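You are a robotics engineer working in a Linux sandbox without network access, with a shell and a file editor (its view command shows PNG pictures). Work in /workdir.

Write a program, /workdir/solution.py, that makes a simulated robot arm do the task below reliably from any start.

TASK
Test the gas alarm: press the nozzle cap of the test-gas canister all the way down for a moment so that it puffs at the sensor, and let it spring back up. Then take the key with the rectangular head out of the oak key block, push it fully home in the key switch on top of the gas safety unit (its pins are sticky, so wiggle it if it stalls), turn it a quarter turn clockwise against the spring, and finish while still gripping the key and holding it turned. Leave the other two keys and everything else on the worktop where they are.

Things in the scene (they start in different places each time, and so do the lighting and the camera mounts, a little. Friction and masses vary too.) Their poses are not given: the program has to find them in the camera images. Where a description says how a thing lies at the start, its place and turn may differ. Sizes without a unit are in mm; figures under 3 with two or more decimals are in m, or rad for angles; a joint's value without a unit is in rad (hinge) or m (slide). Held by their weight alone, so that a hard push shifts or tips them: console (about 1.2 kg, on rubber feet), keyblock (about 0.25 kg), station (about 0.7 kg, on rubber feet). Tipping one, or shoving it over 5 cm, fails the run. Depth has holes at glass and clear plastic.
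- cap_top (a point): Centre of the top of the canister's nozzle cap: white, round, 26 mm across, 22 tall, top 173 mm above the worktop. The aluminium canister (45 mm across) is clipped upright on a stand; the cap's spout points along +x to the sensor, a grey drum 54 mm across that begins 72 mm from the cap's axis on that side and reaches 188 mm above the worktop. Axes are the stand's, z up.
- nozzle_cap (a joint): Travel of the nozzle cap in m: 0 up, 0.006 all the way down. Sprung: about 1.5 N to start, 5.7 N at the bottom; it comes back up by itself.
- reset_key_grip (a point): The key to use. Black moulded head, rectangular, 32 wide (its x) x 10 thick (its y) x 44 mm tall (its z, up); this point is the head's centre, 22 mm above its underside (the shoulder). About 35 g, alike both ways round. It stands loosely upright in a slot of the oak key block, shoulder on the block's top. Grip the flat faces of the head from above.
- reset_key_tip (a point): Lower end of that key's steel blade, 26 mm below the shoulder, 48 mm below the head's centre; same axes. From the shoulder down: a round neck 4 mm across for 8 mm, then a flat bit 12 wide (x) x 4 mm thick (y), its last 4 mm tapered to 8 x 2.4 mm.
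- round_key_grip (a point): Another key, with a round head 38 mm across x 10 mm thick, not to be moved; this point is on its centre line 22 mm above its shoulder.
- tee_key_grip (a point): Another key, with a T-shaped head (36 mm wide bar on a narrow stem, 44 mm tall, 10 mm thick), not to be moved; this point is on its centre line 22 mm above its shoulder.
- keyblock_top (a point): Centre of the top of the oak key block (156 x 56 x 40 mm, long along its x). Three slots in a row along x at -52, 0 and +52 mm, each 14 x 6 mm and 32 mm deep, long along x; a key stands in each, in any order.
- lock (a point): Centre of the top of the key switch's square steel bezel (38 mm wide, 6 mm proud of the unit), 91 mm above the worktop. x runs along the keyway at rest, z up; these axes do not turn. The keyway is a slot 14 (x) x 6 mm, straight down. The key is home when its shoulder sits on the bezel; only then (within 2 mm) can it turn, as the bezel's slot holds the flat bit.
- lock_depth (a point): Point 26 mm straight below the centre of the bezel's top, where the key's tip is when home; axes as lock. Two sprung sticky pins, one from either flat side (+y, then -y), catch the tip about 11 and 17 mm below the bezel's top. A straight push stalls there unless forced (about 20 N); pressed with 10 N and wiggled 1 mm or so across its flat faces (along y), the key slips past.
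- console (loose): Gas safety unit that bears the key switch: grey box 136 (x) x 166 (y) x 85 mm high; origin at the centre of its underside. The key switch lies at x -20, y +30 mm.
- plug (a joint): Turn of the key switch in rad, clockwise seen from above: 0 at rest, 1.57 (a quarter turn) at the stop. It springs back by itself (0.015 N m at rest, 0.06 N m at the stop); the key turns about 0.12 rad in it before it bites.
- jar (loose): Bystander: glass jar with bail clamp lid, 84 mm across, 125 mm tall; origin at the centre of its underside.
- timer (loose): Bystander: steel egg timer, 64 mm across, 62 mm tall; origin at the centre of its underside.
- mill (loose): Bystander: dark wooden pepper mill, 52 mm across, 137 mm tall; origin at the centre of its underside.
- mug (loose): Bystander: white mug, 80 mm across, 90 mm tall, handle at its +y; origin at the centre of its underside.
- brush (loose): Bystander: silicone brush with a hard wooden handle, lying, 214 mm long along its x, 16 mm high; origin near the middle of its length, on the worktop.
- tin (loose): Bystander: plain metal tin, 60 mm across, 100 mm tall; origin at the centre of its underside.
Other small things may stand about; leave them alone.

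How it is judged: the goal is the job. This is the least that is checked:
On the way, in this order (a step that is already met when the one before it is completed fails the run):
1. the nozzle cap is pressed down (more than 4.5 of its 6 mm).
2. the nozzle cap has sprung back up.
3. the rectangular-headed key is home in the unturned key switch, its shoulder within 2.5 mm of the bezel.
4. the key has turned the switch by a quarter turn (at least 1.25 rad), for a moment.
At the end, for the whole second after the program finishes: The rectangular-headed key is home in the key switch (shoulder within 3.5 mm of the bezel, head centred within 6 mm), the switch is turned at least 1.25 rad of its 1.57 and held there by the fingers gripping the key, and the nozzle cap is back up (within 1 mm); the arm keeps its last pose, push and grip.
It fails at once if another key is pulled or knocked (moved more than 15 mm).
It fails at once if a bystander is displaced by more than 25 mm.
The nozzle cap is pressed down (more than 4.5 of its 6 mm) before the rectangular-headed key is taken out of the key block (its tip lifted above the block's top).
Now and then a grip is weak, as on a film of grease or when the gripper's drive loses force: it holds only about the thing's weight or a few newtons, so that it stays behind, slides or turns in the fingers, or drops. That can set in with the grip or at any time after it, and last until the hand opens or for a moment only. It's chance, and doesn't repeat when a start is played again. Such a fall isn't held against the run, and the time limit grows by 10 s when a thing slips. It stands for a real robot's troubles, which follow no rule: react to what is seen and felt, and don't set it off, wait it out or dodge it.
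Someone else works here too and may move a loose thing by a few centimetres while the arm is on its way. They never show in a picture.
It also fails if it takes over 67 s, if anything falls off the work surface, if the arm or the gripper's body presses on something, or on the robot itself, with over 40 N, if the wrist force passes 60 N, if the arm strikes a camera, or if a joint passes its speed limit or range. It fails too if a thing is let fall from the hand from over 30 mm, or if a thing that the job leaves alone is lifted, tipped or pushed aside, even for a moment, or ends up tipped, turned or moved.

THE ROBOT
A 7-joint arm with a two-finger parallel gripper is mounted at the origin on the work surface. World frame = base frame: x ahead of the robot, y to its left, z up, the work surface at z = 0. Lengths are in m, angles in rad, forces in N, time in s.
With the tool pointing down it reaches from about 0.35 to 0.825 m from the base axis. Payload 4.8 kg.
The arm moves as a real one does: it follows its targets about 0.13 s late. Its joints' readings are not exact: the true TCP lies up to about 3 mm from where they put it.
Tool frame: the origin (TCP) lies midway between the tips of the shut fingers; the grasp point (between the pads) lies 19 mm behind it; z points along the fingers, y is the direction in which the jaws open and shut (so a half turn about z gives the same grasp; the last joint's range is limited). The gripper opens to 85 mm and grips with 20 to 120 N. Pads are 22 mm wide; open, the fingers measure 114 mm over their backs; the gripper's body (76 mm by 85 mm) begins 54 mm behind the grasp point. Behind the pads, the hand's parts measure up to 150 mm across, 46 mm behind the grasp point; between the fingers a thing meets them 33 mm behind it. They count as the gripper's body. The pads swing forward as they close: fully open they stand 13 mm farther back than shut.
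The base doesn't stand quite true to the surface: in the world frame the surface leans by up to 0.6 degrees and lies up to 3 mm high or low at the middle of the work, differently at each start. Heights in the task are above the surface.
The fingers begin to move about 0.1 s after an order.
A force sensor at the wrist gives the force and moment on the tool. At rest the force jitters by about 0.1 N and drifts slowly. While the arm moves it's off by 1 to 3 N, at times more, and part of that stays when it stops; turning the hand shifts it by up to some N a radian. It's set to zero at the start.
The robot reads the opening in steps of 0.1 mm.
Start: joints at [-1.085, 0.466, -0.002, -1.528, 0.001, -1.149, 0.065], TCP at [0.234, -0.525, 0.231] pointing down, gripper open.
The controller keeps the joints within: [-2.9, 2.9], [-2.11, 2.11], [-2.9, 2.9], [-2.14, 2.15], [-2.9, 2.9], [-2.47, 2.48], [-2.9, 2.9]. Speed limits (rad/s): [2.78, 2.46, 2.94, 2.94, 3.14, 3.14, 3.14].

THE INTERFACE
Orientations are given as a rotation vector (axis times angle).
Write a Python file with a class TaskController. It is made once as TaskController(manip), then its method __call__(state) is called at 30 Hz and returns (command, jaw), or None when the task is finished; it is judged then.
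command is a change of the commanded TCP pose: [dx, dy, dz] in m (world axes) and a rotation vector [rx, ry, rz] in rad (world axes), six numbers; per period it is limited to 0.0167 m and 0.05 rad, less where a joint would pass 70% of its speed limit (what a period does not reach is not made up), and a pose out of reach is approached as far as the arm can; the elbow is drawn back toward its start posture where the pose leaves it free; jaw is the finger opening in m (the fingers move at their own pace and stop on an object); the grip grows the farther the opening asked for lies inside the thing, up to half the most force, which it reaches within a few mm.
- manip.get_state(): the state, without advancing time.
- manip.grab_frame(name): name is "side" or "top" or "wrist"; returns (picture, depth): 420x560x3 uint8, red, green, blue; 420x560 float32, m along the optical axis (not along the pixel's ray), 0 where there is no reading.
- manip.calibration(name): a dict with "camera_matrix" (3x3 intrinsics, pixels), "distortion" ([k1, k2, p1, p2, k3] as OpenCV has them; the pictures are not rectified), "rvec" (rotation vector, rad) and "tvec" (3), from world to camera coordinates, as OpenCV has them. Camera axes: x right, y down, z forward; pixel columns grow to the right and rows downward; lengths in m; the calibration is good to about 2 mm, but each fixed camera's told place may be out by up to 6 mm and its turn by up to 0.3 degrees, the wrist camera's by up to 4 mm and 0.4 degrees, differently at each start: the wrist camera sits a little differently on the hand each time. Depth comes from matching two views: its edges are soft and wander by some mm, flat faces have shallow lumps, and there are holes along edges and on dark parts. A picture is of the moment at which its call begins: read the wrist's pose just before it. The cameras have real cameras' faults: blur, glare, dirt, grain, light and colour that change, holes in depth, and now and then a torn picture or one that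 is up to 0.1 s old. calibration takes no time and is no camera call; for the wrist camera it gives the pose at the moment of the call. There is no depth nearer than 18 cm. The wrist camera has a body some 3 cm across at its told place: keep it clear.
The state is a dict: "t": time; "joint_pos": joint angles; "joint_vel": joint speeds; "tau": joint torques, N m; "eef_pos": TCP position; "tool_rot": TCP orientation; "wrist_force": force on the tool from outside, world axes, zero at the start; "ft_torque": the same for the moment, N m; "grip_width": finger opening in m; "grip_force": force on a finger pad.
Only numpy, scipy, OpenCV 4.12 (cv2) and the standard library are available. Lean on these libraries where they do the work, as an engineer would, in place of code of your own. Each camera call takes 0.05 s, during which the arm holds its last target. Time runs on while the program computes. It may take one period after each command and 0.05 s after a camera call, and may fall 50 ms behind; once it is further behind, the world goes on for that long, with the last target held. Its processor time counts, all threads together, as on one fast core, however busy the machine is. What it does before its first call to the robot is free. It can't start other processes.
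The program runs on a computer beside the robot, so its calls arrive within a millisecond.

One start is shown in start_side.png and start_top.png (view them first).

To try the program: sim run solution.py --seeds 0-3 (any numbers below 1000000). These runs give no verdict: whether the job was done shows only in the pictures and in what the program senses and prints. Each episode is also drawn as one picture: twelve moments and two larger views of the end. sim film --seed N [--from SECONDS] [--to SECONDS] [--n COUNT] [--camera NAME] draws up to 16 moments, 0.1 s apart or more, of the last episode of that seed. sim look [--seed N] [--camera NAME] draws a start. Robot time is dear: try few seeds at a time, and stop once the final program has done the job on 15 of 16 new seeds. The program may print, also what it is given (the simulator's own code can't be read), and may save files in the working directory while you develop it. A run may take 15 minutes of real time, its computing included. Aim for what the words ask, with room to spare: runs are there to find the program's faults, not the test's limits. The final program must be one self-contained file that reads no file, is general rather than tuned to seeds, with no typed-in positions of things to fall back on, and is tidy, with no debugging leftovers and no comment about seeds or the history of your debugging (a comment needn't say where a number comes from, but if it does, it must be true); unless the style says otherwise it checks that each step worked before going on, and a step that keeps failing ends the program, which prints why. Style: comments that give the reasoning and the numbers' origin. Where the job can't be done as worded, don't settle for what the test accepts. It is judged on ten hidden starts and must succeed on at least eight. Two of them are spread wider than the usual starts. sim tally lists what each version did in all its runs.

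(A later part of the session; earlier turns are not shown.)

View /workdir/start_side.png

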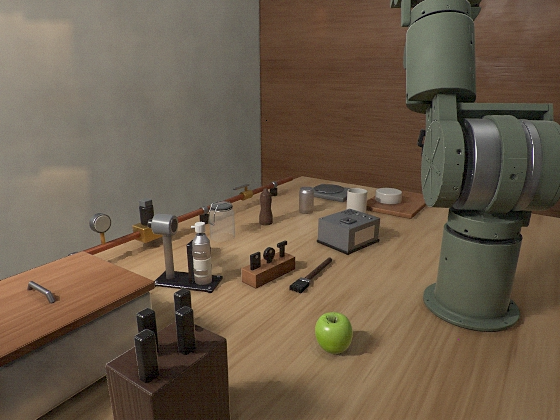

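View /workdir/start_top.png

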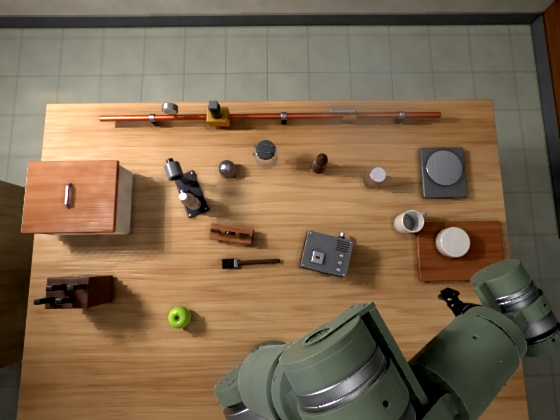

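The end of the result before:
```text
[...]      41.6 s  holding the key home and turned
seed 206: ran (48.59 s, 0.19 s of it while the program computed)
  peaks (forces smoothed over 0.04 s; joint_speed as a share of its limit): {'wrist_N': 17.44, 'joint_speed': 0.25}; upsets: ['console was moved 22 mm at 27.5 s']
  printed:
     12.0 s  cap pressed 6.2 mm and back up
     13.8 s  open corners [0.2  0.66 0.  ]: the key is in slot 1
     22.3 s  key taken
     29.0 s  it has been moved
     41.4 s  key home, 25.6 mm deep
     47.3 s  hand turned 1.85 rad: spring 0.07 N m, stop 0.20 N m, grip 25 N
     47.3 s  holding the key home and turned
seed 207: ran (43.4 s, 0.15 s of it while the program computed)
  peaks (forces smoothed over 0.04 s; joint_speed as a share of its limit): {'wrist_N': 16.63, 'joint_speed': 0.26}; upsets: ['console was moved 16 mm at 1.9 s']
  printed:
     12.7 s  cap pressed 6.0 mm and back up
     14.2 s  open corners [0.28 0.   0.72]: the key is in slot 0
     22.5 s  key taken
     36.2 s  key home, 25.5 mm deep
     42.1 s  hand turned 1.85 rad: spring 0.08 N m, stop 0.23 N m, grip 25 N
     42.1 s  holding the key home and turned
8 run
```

```bash
cd /workdir && md5sum solution.py && sim run solution.py --seeds 208-215 2>&1 | tail -150
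```

```text
a7a96e0d4513ce6203bf73b2d301bbee  solution.py
seed 208: ran (44.12 s, 0.18 s of it while the program computed)
  peaks (forces smoothed over 0.04 s; joint_speed as a share of its limit): {'wrist_N': 18.42, 'joint_speed': 0.25}
  printed:
     11.7 s  cap pressed 6.2 mm and back up
     13.7 s  open corners [0.28 0.01 0.65]: the key is in slot 0
     22.4 s  key taken
     36.9 s  key home, 25.5 mm deep
     42.8 s  hand turned 1.85 rad: spring 0.08 N m, stop 0.19 N m, grip 25 N
     42.8 s  holding the key home and turned
seed 209: ran (45.26 s, 0.09 s of it while the program computed)
  peaks (forces smoothed over 0.04 s; joint_speed as a share of its limit): {'wrist_N': 17.64, 'joint_speed': 0.26}
  printed:
     11.6 s  cap pressed 6.2 mm and back up
     14.3 s  open corners [0.01 0.67 0.37]: the key is in slot -1
     21.4 s  the grip went weak
     25.9 s  key taken
     29.8 s  the key sticks out 7 mm and leans -0.07 rad
     38.0 s  key home, 21.8 mm deep
     44.0 s  hand turned 1.85 rad: spring 0.05 N m, stop 0.11 N m, grip 25 N
     44.0 s  holding the key home and turned
seed 210: ran (45.0 s, 0.15 s of it while the program computed)
  peaks (forces smoothed over 0.04 s; joint_speed as a share of its limit): {'wrist_N': 20.51, 'joint_speed': 0.24}; upsets: ['console was moved 23 mm at 20.4 s']
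  printed:
     12.4 s  cap pressed 6.3 mm and back up
     15.8 s  open corners [0.   0.66 0.25]: the key is in slot -1
     24.4 s  key taken
     37.8 s  key home, 25.5 mm deep
     43.7 s  hand turned 1.85 rad: spring 0.07 N m, stop 0.20 N m, grip 25 N
     43.7 s  holding the key home and turned
seed 211: ran (49.08 s, 0.07 s of it while the program computed)
  peaks (forces smoothed over 0.04 s; joint_speed as a share of its limit): {'wrist_N': 17.94, 'joint_speed': 0.26}; upsets: ['console was moved 22 mm at 28.0 s']
  printed:
     12.5 s  cap pressed 6.0 mm and back up
     14.6 s  open corners [0.63 0.   0.3 ]: the key is in slot 0
     23.3 s  key taken
     29.7 s  it has been moved
     41.9 s  key home, 25.5 mm deep
     47.8 s  hand turned 1.85 rad: spring 0.07 N m, stop 0.19 N m, grip 25 N
     47.8 s  holding the key home and turned
seed 212: ran (54.85 s, 0.1 s of it while the program computed)
  peaks (forces smoothed over 0.04 s; joint_speed as a share of its limit): {'wrist_N': 15.01, 'joint_speed': 0.24}
  printed:
     11.2 s  cap pressed 6.4 mm and back up
     12.8 s  open corners [0.24 0.   0.62]: the key is in slot 0
     19.7 s  the grip went weak
     24.2 s  key taken
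     32.6 s  missed the keyway at 3.7 mm
     47.6 s  key home, 25.5 mm deep
     53.5 s  hand turned 1.85 rad: spring 0.08 N m, stop 0.20 N m, grip 25 N
     53.5 s  holding the key home and turned
seed 213: ran (53.47 s)
  peaks (forces smoothed over 0.04 s; joint_speed as a share of its limit): {'wrist_N': 32.37, 'joint_speed': 0.24}
  printed:
     12.0 s  cap pressed 6.2 mm and back up
     13.9 s  open corners [0.   0.3  0.61]: the key is in slot -1
     20.9 s  the grip went weak
     23.9 s  the grip went weak
     28.4 s  key taken
     32.2 s  the key sticks out 4 mm and leans -0.10 rad
     42.6 s  gripping the key again
     45.5 s  the key sticks out 17 mm and leans 0.10 rad
     46.2 s  key home, 23.8 mm deep
     52.2 s  hand turned 1.85 rad: spring 0.11 N m, stop 0.14 N m, grip 23 N
     52.2 s  holding the key home and turned
seed 214: ran (41.38 s, 0.12 s of it while the program computed)
  peaks (forces smoothed over 0.04 s; joint_speed as a share of its limit): {'wrist_N': 18.35, 'joint_speed': 0.26}; upsets: ['console was moved 24 mm at 23.2 s']
  printed:
     11.0 s  cap pressed 6.2 mm and back up
     12.7 s  open corners [0.58 0.   0.22]: the key is in slot 0
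     21.2 s  key taken
     34.2 s  key home, 25.3 mm deep
     40.1 s  hand turned 1.85 rad: spring 0.07 N m, stop 0.19 N m, grip 25 N
     40.1 s  holding the key home and turned
seed 215: ran (42.33 s, 0.17 s of it while the program computed)
  peaks (forces smoothed over 0.04 s; joint_speed as a share of its limit): {'wrist_N': 15.95, 'joint_speed': 0.25}; upsets: ['console was moved 25 mm at 2.2 s']
  printed:
     11.4 s  cap pressed 6.2 mm and back up
     13.2 s  open corners [0.54 0.   0.18]: the key is in slot 0
     21.7 s  key taken
     35.1 s  key home, 25.4 mm deep
     41.0 s  hand turned 1.85 rad: spring 0.10 N m, stop 0.21 N m, grip 25 N
     41.0 s  holding the key home and turned
seed 208 drawn, picture: /workdir/pics/film_68_208.png
seed 209 drawn, picture: /workdir/pics/film_68_209.png
seed 210 drawn, picture: /workdir/pics/film_68_210.png
seed 211 drawn, picture: /workdir/pics/film_68_211.png
seed 212 drawn, picture: /workdir/pics/film_68_212.png
seed 213 drawn, picture: /workdir/pics/film_68_213.png
seed 214 drawn, picture: /workdir/pics/film_68_214.png
seed 215 drawn, picture: /workdir/pics/film_68_215.png
8 run
```

View /workdir/pics/film_68_209.png

View /workdir/pics/film_68_213.png

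```bash
cd /workdir && cat solution.py
```

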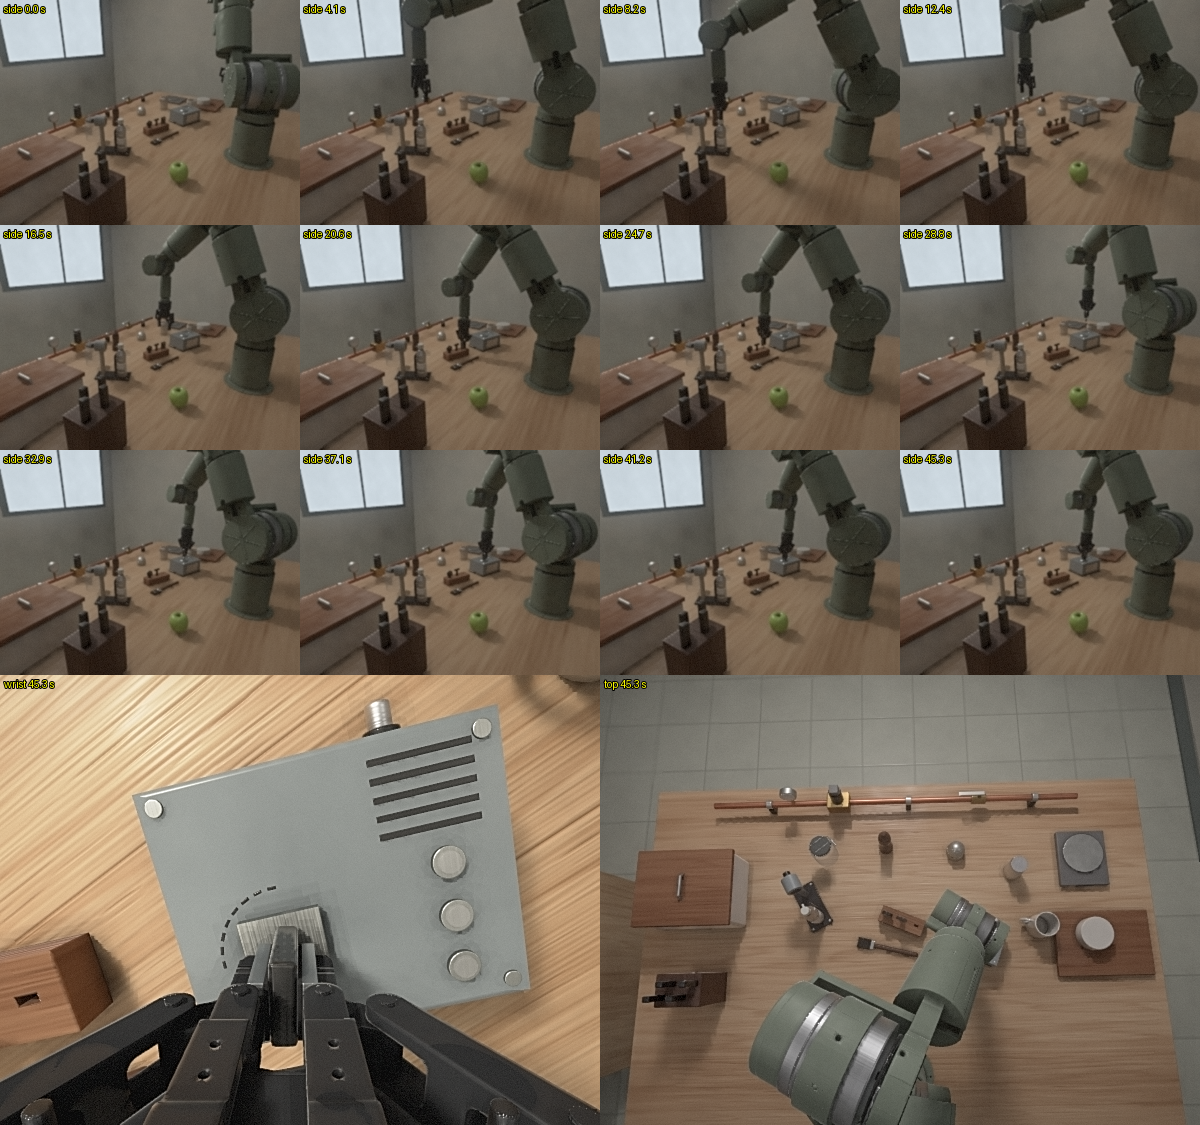

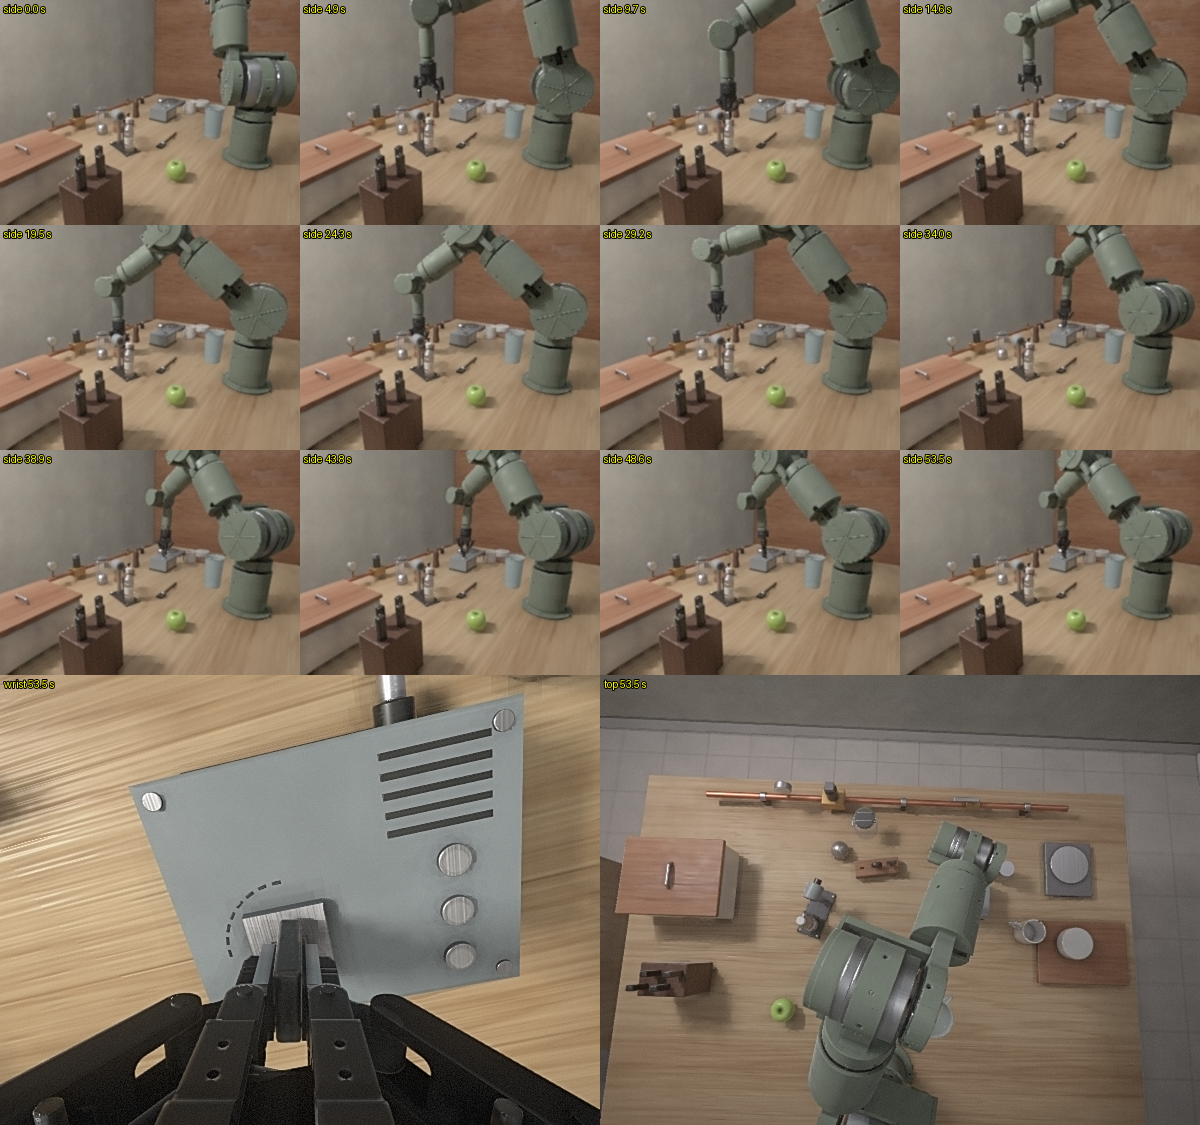

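```text
"""Gas alarm test: puff the canister, fetch the rectangular key, seat it, turn it and hold it.

The top camera gives rough places. Each thing is then measured with the wrist camera from
straight above and approached in one steady descent, because the arm's joints have much static
friction: it tracks to some tenths of a mm while they keep sliding one way, but strays by a few
mm whenever one reverses. It is also stiff (an 8 mm/s touch gave over 20 N), so every contact is
made slowly and ended by force.

Lengths are in m, angles in rad, forces in N. The job is one generator that yields a command per
control period.
"""
from collections import deque, namedtuple
from itertools import count, permutations

import cv2
import numpy as np
from scipy.spatial.transform import Rotation

cv2.setNumThreads(1)

DT = 1 / 30
X, Y, UP = np.eye(3)

# Sizes from the task description.
CAP_HEIGHT, CAP_TRAVEL, SENSOR_HEIGHT = 0.173, 0.006, 0.188
BLOCK_SIZE, BLOCK_HEIGHT, SLOT_PITCH = (0.156, 0.056), 0.040, 0.052
HEAD_WIDTH, HEAD_THICK, HEAD_TALL, BLADE = 0.032, 0.010, 0.044, 0.026
BEZEL_SIZE, BEZEL_HEIGHT, LID_HEIGHT = (0.038, 0.038), 0.091, 0.085
FIRST_PIN, SECOND_PIN = 0.011, 0.017
# Measured in wrist pictures: the console's lid is 6 mm smaller than its base, and the keyway runs
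# along its long side. The lock's offset is the described one, in those axes (long side first).
LID_SIZE, LOCK_OFFSET = (0.160, 0.130), np.array([0.030, 0.020])
# From a fit of the arm's kinematics to its readings.
SHOULDER_HEIGHT, WRIST_LENGTH = 0.347, 0.366
CAMERA_REACH = 0.068  # The wrist camera's told distance from the tool axis, along tool x.

STICK_OUT = 0.010  # Key's shoulder beyond the fingertips: they clear the bezel if the hand sags.
OPEN, AJAR, SHUT = 0.085, 0.032, 0.0
# Openings asked for on the key's head, and their grips: none, about 10 N and 24 N; SHUT gives 58 N.
LOOSE, GENTLE, FIRM = HEAD_THICK + 0.0002, HEAD_THICK - 0.0003, HEAD_THICK - 0.0008
GOOD_FIT = 0.25  # A face in full view scores 0.5 to 0.8 (see View.fit), bare worktop -1.

Fit = namedtuple("Fit", "pos yaw score")
# How the key sits in the hand: its shoulder in tool axes, and its turn about the tool's y.
Grip = namedtuple("Grip", "shoulder pitch")


class Failure(Exception):
    """A step kept failing, or the job cannot go on."""


# ---------------------------------------------------------------------------------- geometry

def rot(vector):
    return Rotation.from_rotvec(vector).as_matrix()


def rotvec(matrix):
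    return Rotation.from_matrix(matrix).as_rotvec()


def heading(yaw):
    return np.array([np.cos(yaw), np.sin(yaw), 0.0])


def spin(yaw):
    return rot(yaw * UP)[:2, :2]


def bearing(pos):
    return np.arctan2(pos[1], pos[0])


def pointing_down(yaw):
    return rot(yaw * UP) @ np.diag([1.0, -1.0, -1.0])


def nearest(angle, reference, period):
    return reference + (angle - reference + period / 2) % period - period / 2


def hand_yaw(thing, last_joint=-1.0):
    """Yaw that lines the hand up with a thing that is alike both ways round.

    The last joint is about bearing - yaw. Choosing it within a quarter turn of -1.0 leaves room
    in its +-2.9 range for the 1.8 rad that turning the key adds.
    """
    return nearest(thing.yaw, bearing(thing.pos) - last_joint, np.pi)


def fan(yaw, half_degrees, step_degrees):
    return yaw + np.radians(np.arange(-half_degrees, half_degrees + 1e-6, step_degrees))


def peak(values, i):
    """Fractional index of the maximum at i, from a parabola through its neighbours."""
    if 0 < i < len(values) - 1:
        a, b, c = values[i - 1:i + 2]
        return i + 0.5 * (a - c) / min(a - 2 * b + c, -1e-9)
    return i


# -------------------------------------------------------------------------------- perception

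class View:
    """One picture with its camera's pose, and each pixel's height above the worktop."""

    rays = {}

    def __init__(self, calibration, picture, depth, shift=0.0):
        self.K, self.distortion = calibration["camera_matrix"], calibration["distortion"]
        self.R = rot(calibration["rvec"]).T
        self.origin = shift - self.R @ calibration["tvec"]
        self.picture, self.depth = picture, depth
        lens = self.K.tobytes()
        if lens not in self.rays:
            pixels = np.moveaxis(np.indices(depth.shape, np.float32)[::-1], 0, -1)
            flat = cv2.undistortPoints(pixels.reshape(-1, 1, 2), self.K, self.distortion)
            self.rays[lens] = np.dstack([flat.reshape(pixels.shape), np.ones_like(depth)])
        self.cloud = cv2.transform(self.rays[lens], self.R) * depth[..., None] + np.float32(self.origin)
        # The worktop leans and the camera is a little off, so heights are taken from a plane
        # fitted in this same picture.
        points = self.cloud[::5, ::5][depth[::5, ::5] > 0]
        terms = np.c_[points[:, :2], np.ones(len(points))]
        self.plane = np.zeros(3)
        for tolerance in (0.020, 0.010, 0.005):
            near = abs(points[:, 2] - terms @ self.plane) < tolerance
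            self.plane = np.linalg.lstsq(terms[near], points[near, 2], rcond=None)[0]
        height = self.cloud @ np.float32([*-self.plane[:2], 1]) - np.float32(self.plane[2])
        self.height = np.where(depth > 0, height, np.nan)

    def grey(self):
        return np.float32(cv2.cvtColor(self.picture, cv2.COLOR_RGB2GRAY))

    def above_worktop(self, xy, height):
        z = xy @ self.plane[:2] + self.plane[2] + height
        return np.concatenate([xy, z[..., None]], -1)

    def project(self, points):
        """Pixels of world points (cv2.projectPoints is too slow here: it also makes Jacobians)."""
        x, y, z = np.moveaxis(np.float32((points - self.origin) @ self.R), -1, 0)
        x, y = x / z, y / z
        k1, k2, p1, p2, k3 = map(float, self.distortion)
        r2 = np.minimum(x * x + y * y, 1.5)  # The polynomial folds back far outside the picture.
        radial = 1 + r2 * (k1 + r2 * (k2 + r2 * k3))
        u = x * radial + 2 * p1 * x * y + p2 * (r2 + 2 * x * x)
        v = y * radial + 2 * p2 * x * y + p1 * (r2 + 2 * y * y)
        return np.float32(np.stack([u, v], -1) * np.diag(self.K)[:2] + self.K[:2, 2])

    def sample(self, image, points, interpolation=cv2.INTER_LINEAR):
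        return cv2.remap(image, self.project(points), None, interpolation)

    def seen_past(self, points):
        """How far beyond each point of a 2-D array of points the camera saw; NaN if it has no reading."""
        depth = self.sample(self.depth, points, cv2.INTER_NEAREST)
        return np.where(depth > 0, depth - (points - self.origin) @ self.R[:, 2], np.nan)

    def face(self, low, high):
        """Evidence for a level face between two heights, as fit takes it.

        Inside the face a pixel counts +1 if it is at that height and -1 if it is lower. Holes and
        things in front count nothing. Around the face, whatever is not lower counts against it.
        """
        on = np.float32((self.height > low) & (self.height < high))
        return np.dstack([on - (self.height < low), np.float32(self.height > low)])

    def fit(self, evidence, height, size, guess, reach, yaws, cell, rim):
        """Best level rectangle near a guess: mean of channel 0 inside, less mean of channel 1 on a rim."""
        n = int((reach * 1.42 + np.hypot(*size) / 2 + rim) / cell) + 1
        grid = np.moveaxis(np.mgrid[-n:n + 1, -n:n + 1][::-1], 0, -1) * cell
        plan = self.sample(evidence, self.above_worktop(guess[:2] + grid, height))

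        def box(width):
            half = int(width / 2 / cell) + 1
            return np.float32(np.clip(width / 2 / cell + 0.5 - abs(np.arange(-half, half + 1)), 0, 1))

        inner, outer = [box(w) for w in size], [box(w + 2 * rim) for w in size]
        area = inner[0].sum() * inner[1].sum()
        rim_area = outer[0].sum() * outer[1].sum() - area
        m = int(reach / cell)
        scores, places = [], []
        for yaw in yaws:
            turned = cv2.warpAffine(plan, cv2.getRotationMatrix2D((n, n), np.degrees(yaw), 1), plan.shape[:2])
            inside = cv2.sepFilter2D(turned, -1, *inner)
            around = cv2.sepFilter2D(turned[..., 1], -1, *outer) - inside[..., 1]
            score = (inside[..., 0] / area - around / rim_area)[n - m:n + m + 1, n - m:n + m + 1]
            row, col = np.unravel_index(score.argmax(), score.shape)
            offset = (np.array([peak(score[row], col), peak(score[:, col], row)]) - m) * cell
            scores.append(score[row, col])
            places.append(guess[:2] + spin(yaw) @ offset)
        best = int(np.argmax(scores))
        yaw = np.interp(peak(scores, best), range(len(yaws)), yaws)
        return Fit(self.above_worktop(places[best], height), yaw, float(scores[best]))

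    def refit(self, evidence, height, size, guess):
        """Coarse then fine fit, wide enough for a thing that someone has moved by a few cm."""
        rough = self.fit(evidence, height, size, guess.pos, 0.07, fan(guess.yaw, 28, 4), 0.003, 0.009)
        return self.fit(evidence, height, size, rough.pos, 0.005, fan(rough.yaw, 3, 1), 0.001, 0.004)


def survey(view):
    """Rough poses of the cap, the key block and the console, sought over all the arm can reach."""
    middle, yaws = 0.55 * X, fan(0, 90, 7.5)
    console = view.fit(view.face(LID_HEIGHT - 0.015, BEZEL_HEIGHT + 0.011), LID_HEIGHT, LID_SIZE,
                       middle, 0.52, yaws, 0.006, 0.018)
    # From this far the keys blur into the block, so the band of heights takes them in.
    block = view.fit(view.face(BLOCK_HEIGHT - 0.014, BLOCK_HEIGHT + HEAD_TALL + 0.011), BLOCK_HEIGHT,
                     BLOCK_SIZE, middle, 0.52, yaws, 0.006, 0.018)
    # The cap is the smaller of two tall blobs 0.1 m apart; the other is the sensor drum. Blobs are
    # formed in plan (6 mm cells), where tall neighbours do not overlap as they can in the picture.
    tall = (view.height > 0.15) & (view.height < 0.205) & (np.linalg.norm(view.cloud[..., :2], axis=-1) < 1.0)
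    points, heights = view.cloud[tall][:, :2], view.height[tall]
    cells = tuple(np.int32((points.T + 1.0) / 0.006))
    plan = np.zeros((334, 334), np.uint8)
    plan[cells] = 1
    labels = cv2.connectedComponents(plan)[1][cells]
    tops = []
    for label, area in enumerate(np.bincount(labels)):
        if 10 < area < 800:
            top = np.percentile(heights[labels == label], 85)
            tops.append((points[(labels == label) & (heights > top - 0.012)].mean(0), top, area))
    cap = Fit(middle, 0.0, 0.0)
    for (xy, top, area), (drum_xy, drum_top, drum_area) in permutations(tops, 2):
        misfit = abs(np.linalg.norm(drum_xy - xy) - 0.1) + abs(top - CAP_HEIGHT) + abs(drum_top - SENSOR_HEIGHT)
        if area < drum_area and 0.3 < np.linalg.norm(xy) < 0.9 and 1 - misfit / 0.1 > cap.score:
            cap = Fit(view.above_worktop(xy, CAP_HEIGHT), block.yaw, 1 - misfit / 0.1)
    return cap, block, console


def find_cap(view, guess):
    """The cap's top. The band of heights is too narrow for a cap that is still down."""
    evidence = view.face(CAP_HEIGHT - 0.0035, CAP_HEIGHT + 0.0035)
    evidence[..., 0] += 0.7 * ((view.picture.min(2) > 235) & (view.depth == 0))  # Glare leaves holes in it.
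    square = (0.024, 0.024)  # About the area of the 26 mm disc.
    return view.fit(evidence, CAP_HEIGHT, square, guess.pos, 0.07, [0.0], 0.001, 0.010)._replace(yaw=guess.yaw)


def find_block(view, guess):
    evidence = view.face(BLOCK_HEIGHT - 0.003, BLOCK_HEIGHT + 0.003)
    evidence[..., 1] = evidence[..., 0] > 0  # The keys overhang its outline: they are no evidence.
    return view.refit(evidence, BLOCK_HEIGHT, BLOCK_SIZE, guess)


def slot_of(block, slot):
    return block._replace(pos=block.pos + slot * SLOT_PITCH * heading(block.yaw))


def open_corners(view, slot):
    """Share of a rectangular head's corners, if one stood in this slot, that the camera sees through.

    The corners are what lies outside the round head. Seen from the side this is about 0 for the
    rectangular key, 0.2 to 0.4 for the round one and 0.6 for the T.
    """
    x, y, z = np.mgrid[-14:15, -3:4:2, 3:44].reshape(3, -1)
    corners = np.c_[x, y, z][(abs(x) > 8) & (np.hypot(x, z - 25) > 20)] * 1e-3
    past = view.seen_past(slot.pos + corners[None] @ rot(slot.yaw * UP).T)
    return (past > 0.003).sum() / max(np.isfinite(past).sum(), 1)


def find_head(view, slot):
    """The shoulder of the key that stands in a slot, from the top of its head (it has 1 mm of play)."""
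    top = BLOCK_HEIGHT + HEAD_TALL
    head = view.fit(view.face(top - 0.003, top + 0.003), top, (HEAD_WIDTH, HEAD_THICK), slot.pos,
                    0.003, fan(slot.yaw, 9, 3), 0.0005, 0.003)
    return Fit(head.pos - HEAD_TALL * UP, slot.yaw, head.score)


def find_console(view, guess):
    return view.refit(view.face(LID_HEIGHT - 0.004, BEZEL_HEIGHT + 0.004), LID_HEIGHT, LID_SIZE, guess)


def find_lock(view, console):
    """The keyway's mouth: the median of what the lid's outline, the bezel and the dark slot say."""
    raised = view.face(BEZEL_HEIGHT - 0.003, BEZEL_HEIGHT + 0.003)
    ends = [console.pos[:2] + sign * spin(console.yaw) @ LOCK_OFFSET for sign in (1, -1)]
    bezels = [view.fit(raised, BEZEL_HEIGHT, BEZEL_SIZE, xy, 0.005, [console.yaw], 0.0005, 0.003) for xy in ends]
    end = int(bezels[1].score > bezels[0].score)
    dark = -np.log(view.grey() + 20)
    keyway = view.fit(np.dstack([dark, dark]), BEZEL_HEIGHT, (0.015, 0.007), ends[end], 0.004,
                      [console.yaw], 0.00025, 0.003)
    centre = np.median([ends[end], bezels[end].pos[:2], keyway.pos[:2]], 0)
    # Glare can leave the steel without depth, so it need only stand out from bare lid, which scores -1.
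    found = bezels[end].score > bezels[1 - end].score + 0.3
    return Fit(view.above_worktop(centre, BEZEL_HEIGHT), console.yaw, console.score * found)


def has_moved(before, after, pos):
    """Whether either view sees through a patch of what the other saw standing near pos."""
    for one, other in ((before, after), (after, before)):
        cloud, height = one.cloud[::2, ::2], one.height[::2, ::2]
        standing = (height > 0.02) & (np.linalg.norm(cloud[..., :2] - pos[:2], axis=-1) < 0.12)
        with np.errstate(divide="ignore", invalid="ignore"):
            gone = np.uint8(standing & (other.seen_past(cloud) > 0.015))
        if cv2.erode(gone, np.ones((3, 3))).sum() > 50:  # Eroding removes wandering edges; a 2 cm shift gives hundreds.
            return True
    return False


def camera_offset(view, state):
    """How far the wrist camera sits from its told place, in tool axes.

    It is the shift that lays the inner outlines of the fully open pads (22 mm wide, tips 13 mm
    behind the TCP) on their dark edges in the picture.
    """
    outline = 1e-3 * np.vstack([np.linspace([6, 0, -13], [-7, 0, -13], 14),
                                np.linspace([-11, 0, -18], [-11, 0, -34], 14)])
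    pads = np.vstack([outline + side * state["grip_width"] / 2 * Y for side in (-1, 1)])
< truncated lines 308-554 >
...< 4 else 0.0035)
                yield self.halt()
                for _ in range(9):  # Puff for 0.3 s, unless the force against the stop keeps growing.
                    if self.forces[-1][2] - rest < 18:
                        yield np.zeros(6)
            yield from self.pull(0.012)
            yield from self.move(cap.pos + clearance * UP)
            self.jaw = OPEN
            if travel > 0.005 and any(find_cap(self.look(), cap).score > GOOD_FIT for _ in range(3)):
                self.say(f"cap pressed {travel * 1e3:.1f} mm and back up")
                return
            self.say("the press did not work")
        raise Failure("the nozzle cap will not go down and come back up")

    def choose_key(self):
        """Look at the keys' flat faces from beside the block and pick the one with square corners."""
        for attempt in range(5):
            yaw = hand_yaw(self.block)
            # 0.14 m aside gives a view 25 degrees off the vertical; take the side that is easier to reach.
            spots = [self.block.pos + side * 0.14 * heading(yaw + np.pi / 2) - 0.03 * heading(yaw) for side in (1, -1)]
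            spot = min(spots, key=lambda p: abs(np.hypot(*p[:2]) - 0.56))
            yield from self.move(np.r_[spot[:2], SENSOR_HEIGHT + 0.037], pointing_down(yaw))
            block = find_block(self.look(), self.block)
            if block.score > GOOD_FIT:
                self.block = block
                gaps = [open_corners(self.view, slot_of(block, slot)) for slot in (-1, 0, 1)]
                least, second, _ = sorted(gaps)
                if second - least > 0.12 - 0.02 * attempt:
                    self.slot = gaps.index(least) - 1
                    self.say(f"open corners {np.round(gaps, 2)}: the key is in slot {self.slot}")
                    return
        raise Failure("cannot tell the keys apart")

    def camera_side(self, key):
        """The last joint's angle for gripping the key with the wrist camera clear of the sensor drum."""
        yaw = hand_yaw(key)
        room = np.linalg.norm(self.tall_points - (key.pos + CAMERA_REACH * heading(yaw))[:2], axis=1)
        other = nearest(bearing(key.pos) - yaw + np.pi, 0, 2 * np.pi)
        crowded = (room < 0.032).sum() > 10  # The camera's 15 mm, and as much again to spare.
        return other if crowded and abs(other) < 2.7 else -1.0

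    def close(self):
        """Grip the standing key, afresh if the grip is weak.

        The grip is gentle: the arm may still be creeping down, and the pads must then slide on
        the head. A tight grip lets that creep build up to 60 N within half a second.
        """
        for _ in range(3):
            self.jaw = GENTLE
            yield from self.wait(0.6)
            if not self.holding():
                break
            if not self.grip_is_weak():
                return True
            self.say("the grip is weak")
            yield from self.release()
        return False

    def release(self):
        self.jaw = AJAR
        yield from self.wait(0.4)

    def take_key(self):
        """Grip the key's head from above and draw it out of the block."""
        clearance = 0.115
        for _ in range(4):
            self.jaw = OPEN  # Nearer together, the fingers hide the block from the depth camera.
            slot = slot_of(self.block, self.slot)
            side = self.camera_side(slot)
            key = yield from self.hover("key in the block", self.see_key, slot, clearance, side)
            self.jaw = AJAR
            yield self.command(self.cmd_pos, pointing_down(hand_yaw(key, side)))
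            goal = key.pos + (STICK_OUT + 0.001) * UP  # The arm coasts the last millimetre.
            # The last look is taken 8 mm before the fingertips pass the tops of the keys.
            if (yield from self.approach(goal, HEAD_TALL - 0.003)) and (yield from self.draw(key, goal)):
                yield from self.glide(np.r_[self.cmd_pos[:2], key.pos[2] + clearance], accel=0.5)
                if self.holding():
                    self.say("key taken")
                    return
                self.say("the key stayed behind")
            else:
                yield from self.release()
                yield from self.pull(0.015)
                yield from self.glide(np.r_[self.cmd_pos[:2], key.pos[2] + clearance])
        raise Failure("cannot take the key out of the block")

    def draw(self, key, goal):
        """Grip the key and pull it out. If the grip fails while it is deep in its slot, leave it there and retry."""
        tool = self.cmd_tool
        for _ in range(3):
            if not (yield from self.close()):
                break
            lowest = np.inf
            for command in self.pull(BLADE + 0.008):
                if self.pos[2] < lowest:  # The key leaves the block as the hand begins to rise.
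                    lowest, self.grip = self.pos[2], Grip(self.in_hand(key.pos), 0.0)
                yield command
                if self.pos[2] - lowest > 0.001:
                    self.jaw = SHUT
                if self.grip_is_weak() and self.pos[2] - lowest < 0.015:
                    break
            else:
                return True
            self.say("the grip went weak")
            yield self.command(np.r_[goal[:2], self.cmd_pos[2]], tool)
            yield from self.release()
            yield from self.descend(goal)
        return False

    def in_hand(self, point):
        """A point of the key in tool axes, once the fingers have centred it between them."""
        return (point - self.pos) @ self.tool * [1, 0, 1]

    def hand_pose(self, depth):
        """Pose of the hand that has the key upright in the keyway with its tip so deep."""
        tool = pointing_down(hand_yaw(self.lock)) @ rot(-self.grip.pitch * Y)
        return self.lock.pos + (BLADE - depth) * UP - tool @ self.grip.shoulder, tool

    def depth(self):
        """How far the key's tip is below the top of the bezel."""
        shoulder = self.pos + self.tool @ self.grip.shoulder
        return self.lock.pos[2] + BLADE - shoulder[2]

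    def see_grip(self, pivot=None, pictures=3):
        """The key's seat in the hand: a median over pictures, so that one bad one does no harm.

        Unless something else holds it, a key turns about the middle of the pads.
        """
        if pivot is None:
            pivot = self.grip.shoulder - (STICK_OUT + 0.017) * rot(self.grip.pitch * Y)[:, 2]
        seen = [find_grip(self.look(), self.view_state, self.grip, pivot) for _ in range(pictures)]
        return Grip(np.median([g.shoulder for g in seen], 0), np.median([g.pitch for g in seen]))

    def learn_grip(self, pivot=None):
        """Take the camera's word for the seat if it differs by more than its error (3 mm, 3 degrees)."""
        seen = self.see_grip(pivot)
        self.seen_stick_out = seen.shoulder[2]
        shifted = abs(seen.shoulder[2] - self.grip.shoulder[2]) > 0.0037 or abs(seen.pitch - self.grip.pitch) > 0.065
        if shifted:
            self.say(f"the key sticks out {seen.shoulder[2] * 1e3:.0f} mm and leans {seen.pitch:.2f} rad")
            self.grip = seen
        return shifted

    def slide(self):
        """How far the key has been pushed back into the hand since learn_grip; 0 within the noise.

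        A key that has slid the other way can be pushed on as it is, so only its seat is corrected.
        """
        for pictures in (1, 3):
            slide = self.seen_stick_out - self.see_grip(pictures=pictures).shoulder[2]
            if -0.0037 < slide < 0.0028:
                return 0.0
        self.say(f"the key has slid {abs(slide) * 1e3:.0f} mm {'into' if slide > 0 else 'out of'} the hand")
        if slide < 0:
            self.seen_stick_out -= slide
            self.grip = self.grip._replace(shoulder=self.grip.shoulder - slide * rot(self.grip.pitch * Y)[:, 2])
        return max(slide, 0.0)

    def enter_lock(self):
        """Carry the key over and feed its tip into the keyway, short of the first pin."""
        self.lock = self.console._replace(pos=self.console.pos + (BEZEL_HEIGHT - LID_HEIGHT) * UP)
        yield from self.glide(np.r_[self.cmd_pos[:2], 0.22], accel=0.5)  # The tip clears the 137 mm pepper mill.
        # After two misses, try to either side: the keyway and its taper catch about +-3 mm.
        for nudge in 1e-3 * np.array([[0, 0], [0, 0], [4, 0], [-4, 0], [0, 3], [0, -3]]):
            self.lock = yield from self.hover("key switch", self.see_lock, self.lock, 0.118, accel=0.5)
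            if not self.holding():
                raise Failure("the key fell out of the hand")
            self.learn_grip()
            self.lock.pos[:2] += spin(self.lock.yaw) @ nudge
            goal, tool = self.hand_pose(-0.003)
            yield from self.glide(np.r_[goal[:2], self.cmd_pos[2]], tool)
            if (yield from self.approach(goal, 0.004)):
                self.rest = np.mean(self.forces, 0)
                # A tip that missed stops on the bezel, or on the lid 6 mm lower.
                while self.depth() < 0.008 and self.forces[-1][2] - self.rest[2] < 7:
                    yield self.command(self.cmd_pos + self.give() - 0.005 * DT * UP)
                if self.depth() >= 0.008 and self.depth() - self.slide() > 0.004:  # The taper is inside.
                    return
                yield self.halt()
                self.say(f"missed the keyway at {self.depth() * 1e3:.1f} mm")
            yield from self.pull(0.018)
        raise Failure("cannot find the keyway")

    def give(self):
        """Sideways step that yields to forces over 3 N, so that the console is not shoved."""
        force = (self.forces[-1] - self.rest) * [1, 1, 0]
        return np.sign(force) * np.maximum(abs(force) - 3, 0) * 0.0003 * DT

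    def push_home(self):
        """Press with up to 10 N, wiggling at each stall, until the shoulder meets the bezel."""
        pos, upright = self.cmd_pos.copy(), self.cmd_tool
        yaw = hand_yaw(self.lock)
        cycle, wiggle, home = 15, 0, False  # One wiggle takes 15 periods.
        trail = deque([-np.inf], maxlen=90)
        self.jaw = SHUT
        for tick in count(1):
            push, depth = self.forces[-1][2] - self.rest[2], self.depth()
            trail.append(depth)
            stuck = depth < trail[0] + 0.001  # Under 1 mm gained in 3 s.
            past_pins = depth > (SECOND_PIN + BLADE) / 2
            home = past_pins and push > 6
            if home or stuck or depth > BLADE + 0.0045 or self.grip_is_weak():
                break
            if tick % 25 == 0 and self.slide():
                break
            if wiggle or push > 4 and not past_pins:
                wiggle = (wiggle + 1) % cycle
            # Swinging about the wrist leaves the big joints pressing steadily. Friction swallows
            # about half of the 2 mm, so the tip moves about 1 mm across its flat faces.
            swing = 0.002 * np.sin(2 * np.pi * wiggle / cycle) / (WRIST_LENGTH + BLADE)
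            pos += self.give() - np.clip(0.0007 * (10 - push), -0.01, 0.003 if past_pins else 0.006) * DT * UP
            sideways = swing * WRIST_LENGTH * heading(yaw + np.pi / 2)
            yield self.command(pos + sideways, rot(swing * heading(yaw)) @ upright)
        yield self.command(np.r_[pos[:2], self.pos[2]], upright)
        if home and not self.slide():
            self.say(f"key home, {depth * 1e3:.1f} mm deep")
            return True
        return False

    def regrip(self):
        """Let go of the key where it stands in the keyway, grip it afresh and set it upright."""
        self.say("gripping the key again")
        slide = self.slide()
        depth = np.clip(self.depth() - slide, FIRST_PIN, BLADE)  # Let go, it sinks onto a pin.
        yield from self.release()
        self.grip = Grip(STICK_OUT * UP, 0.0)
        goal, tool = self.hand_pose(depth)
        if np.linalg.norm(goal - self.pos) > 0.003:
            yield from self.pull(max(goal[2] - self.pos[2], 0) + 0.008)
            yield from self.glide(np.r_[goal[:2], self.cmd_pos[2]], tool)
            yield from self.descend(goal + 0.001 * UP)
        self.grip = Grip(self.in_hand(self.lock.pos + (BLADE - depth) * UP), 0.0)
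        self.rest = np.mean(self.forces, 0)
        if not (yield from self.close()):
            raise Failure("cannot grip the key in the keyway")
        if self.learn_grip(self.in_hand(self.lock.pos - 0.004 * UP)):  # It leans about the keyway's mouth.
            yield from self.glide(*self.hand_pose(self.depth()), accel=0.03)

    def turn(self):
        """Turn the key to the switch's stop and hold it there; if that fails, turn back.

        Turning the hand swivels the whole arm, whose height then wanders by 2 or 3 mm. With a
        tight grip that pressed with up to 60 N or lifted the console, so the fingers work as a
        loose spanner, in which the key can slide, and squeeze again once the arm is at rest.
        """
        self.jaw = LOOSE
        yield from self.wait(0.4)
        rest = np.mean(self.torques)
        start, upright = self.cmd_pos.copy(), self.cmd_tool
        axis, drift = self.pos + self.tool @ self.grip.shoulder, np.zeros(3)

        def turned(angle, keep_down=False):
            drift[:] += self.give()
            # The loose key follows the hand's last rise, so end by easing down until it bears again.
            if keep_down and self.forces[-1][2] - self.rest[2] < 2:
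                drift[2] = max(drift[2] - 0.003 * DT, -0.003)
            about = rot(-angle * UP)
            return self.command(axis + about @ (start - axis) + drift, about @ upright)

        # The stop is at 1.57 + 0.12 of play in the switch + about 0.08 in the loose fingers. Spring
        # and friction give up to 0.13 N m, so 0.15 near the end is the stop and 0.3 before it a jam.
        angle, rate, felt = 0.0, 0.0, []
        while angle < 1.84 and np.mean(self.torques) - rest < (0.15 if angle > 1.74 else 0.3):
            rate = min(rate + 1.0 * DT, 0.85, 0.17 + 2.5 * max(1.72 - angle, 0))
            angle += rate * DT
            felt.append(self.torques[-1] - rest)
            yield turned(angle, angle > 1.6)
        if angle > 1.65:
            for _ in range(round(1.5 / DT)):  # The elbow swings back for about this long.
                yield turned(angle, True)
            self.jaw = FIRM
            yield from self.wait(0.5)
            spring, stop, grip = np.median(felt), np.mean(self.torques) - rest, self.state["grip_force"]
            self.say(f"hand turned {angle:.2f} rad: spring {spring:.2f} N m, stop {stop:.2f} N m, grip {grip:.0f} N")
            if (spring > 0.02 or stop > 0.08) and self.holding() and not self.grip_is_weak():
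                return True
        self.say("the turn did not hold")
        self.jaw = LOOSE
        for phase in np.linspace(0, np.pi, int(1.6 * angle / DT) + 2):
            yield turned(angle * (1 + np.cos(phase)) / 2)
        yield from self.wait(0.3)
        return False
```

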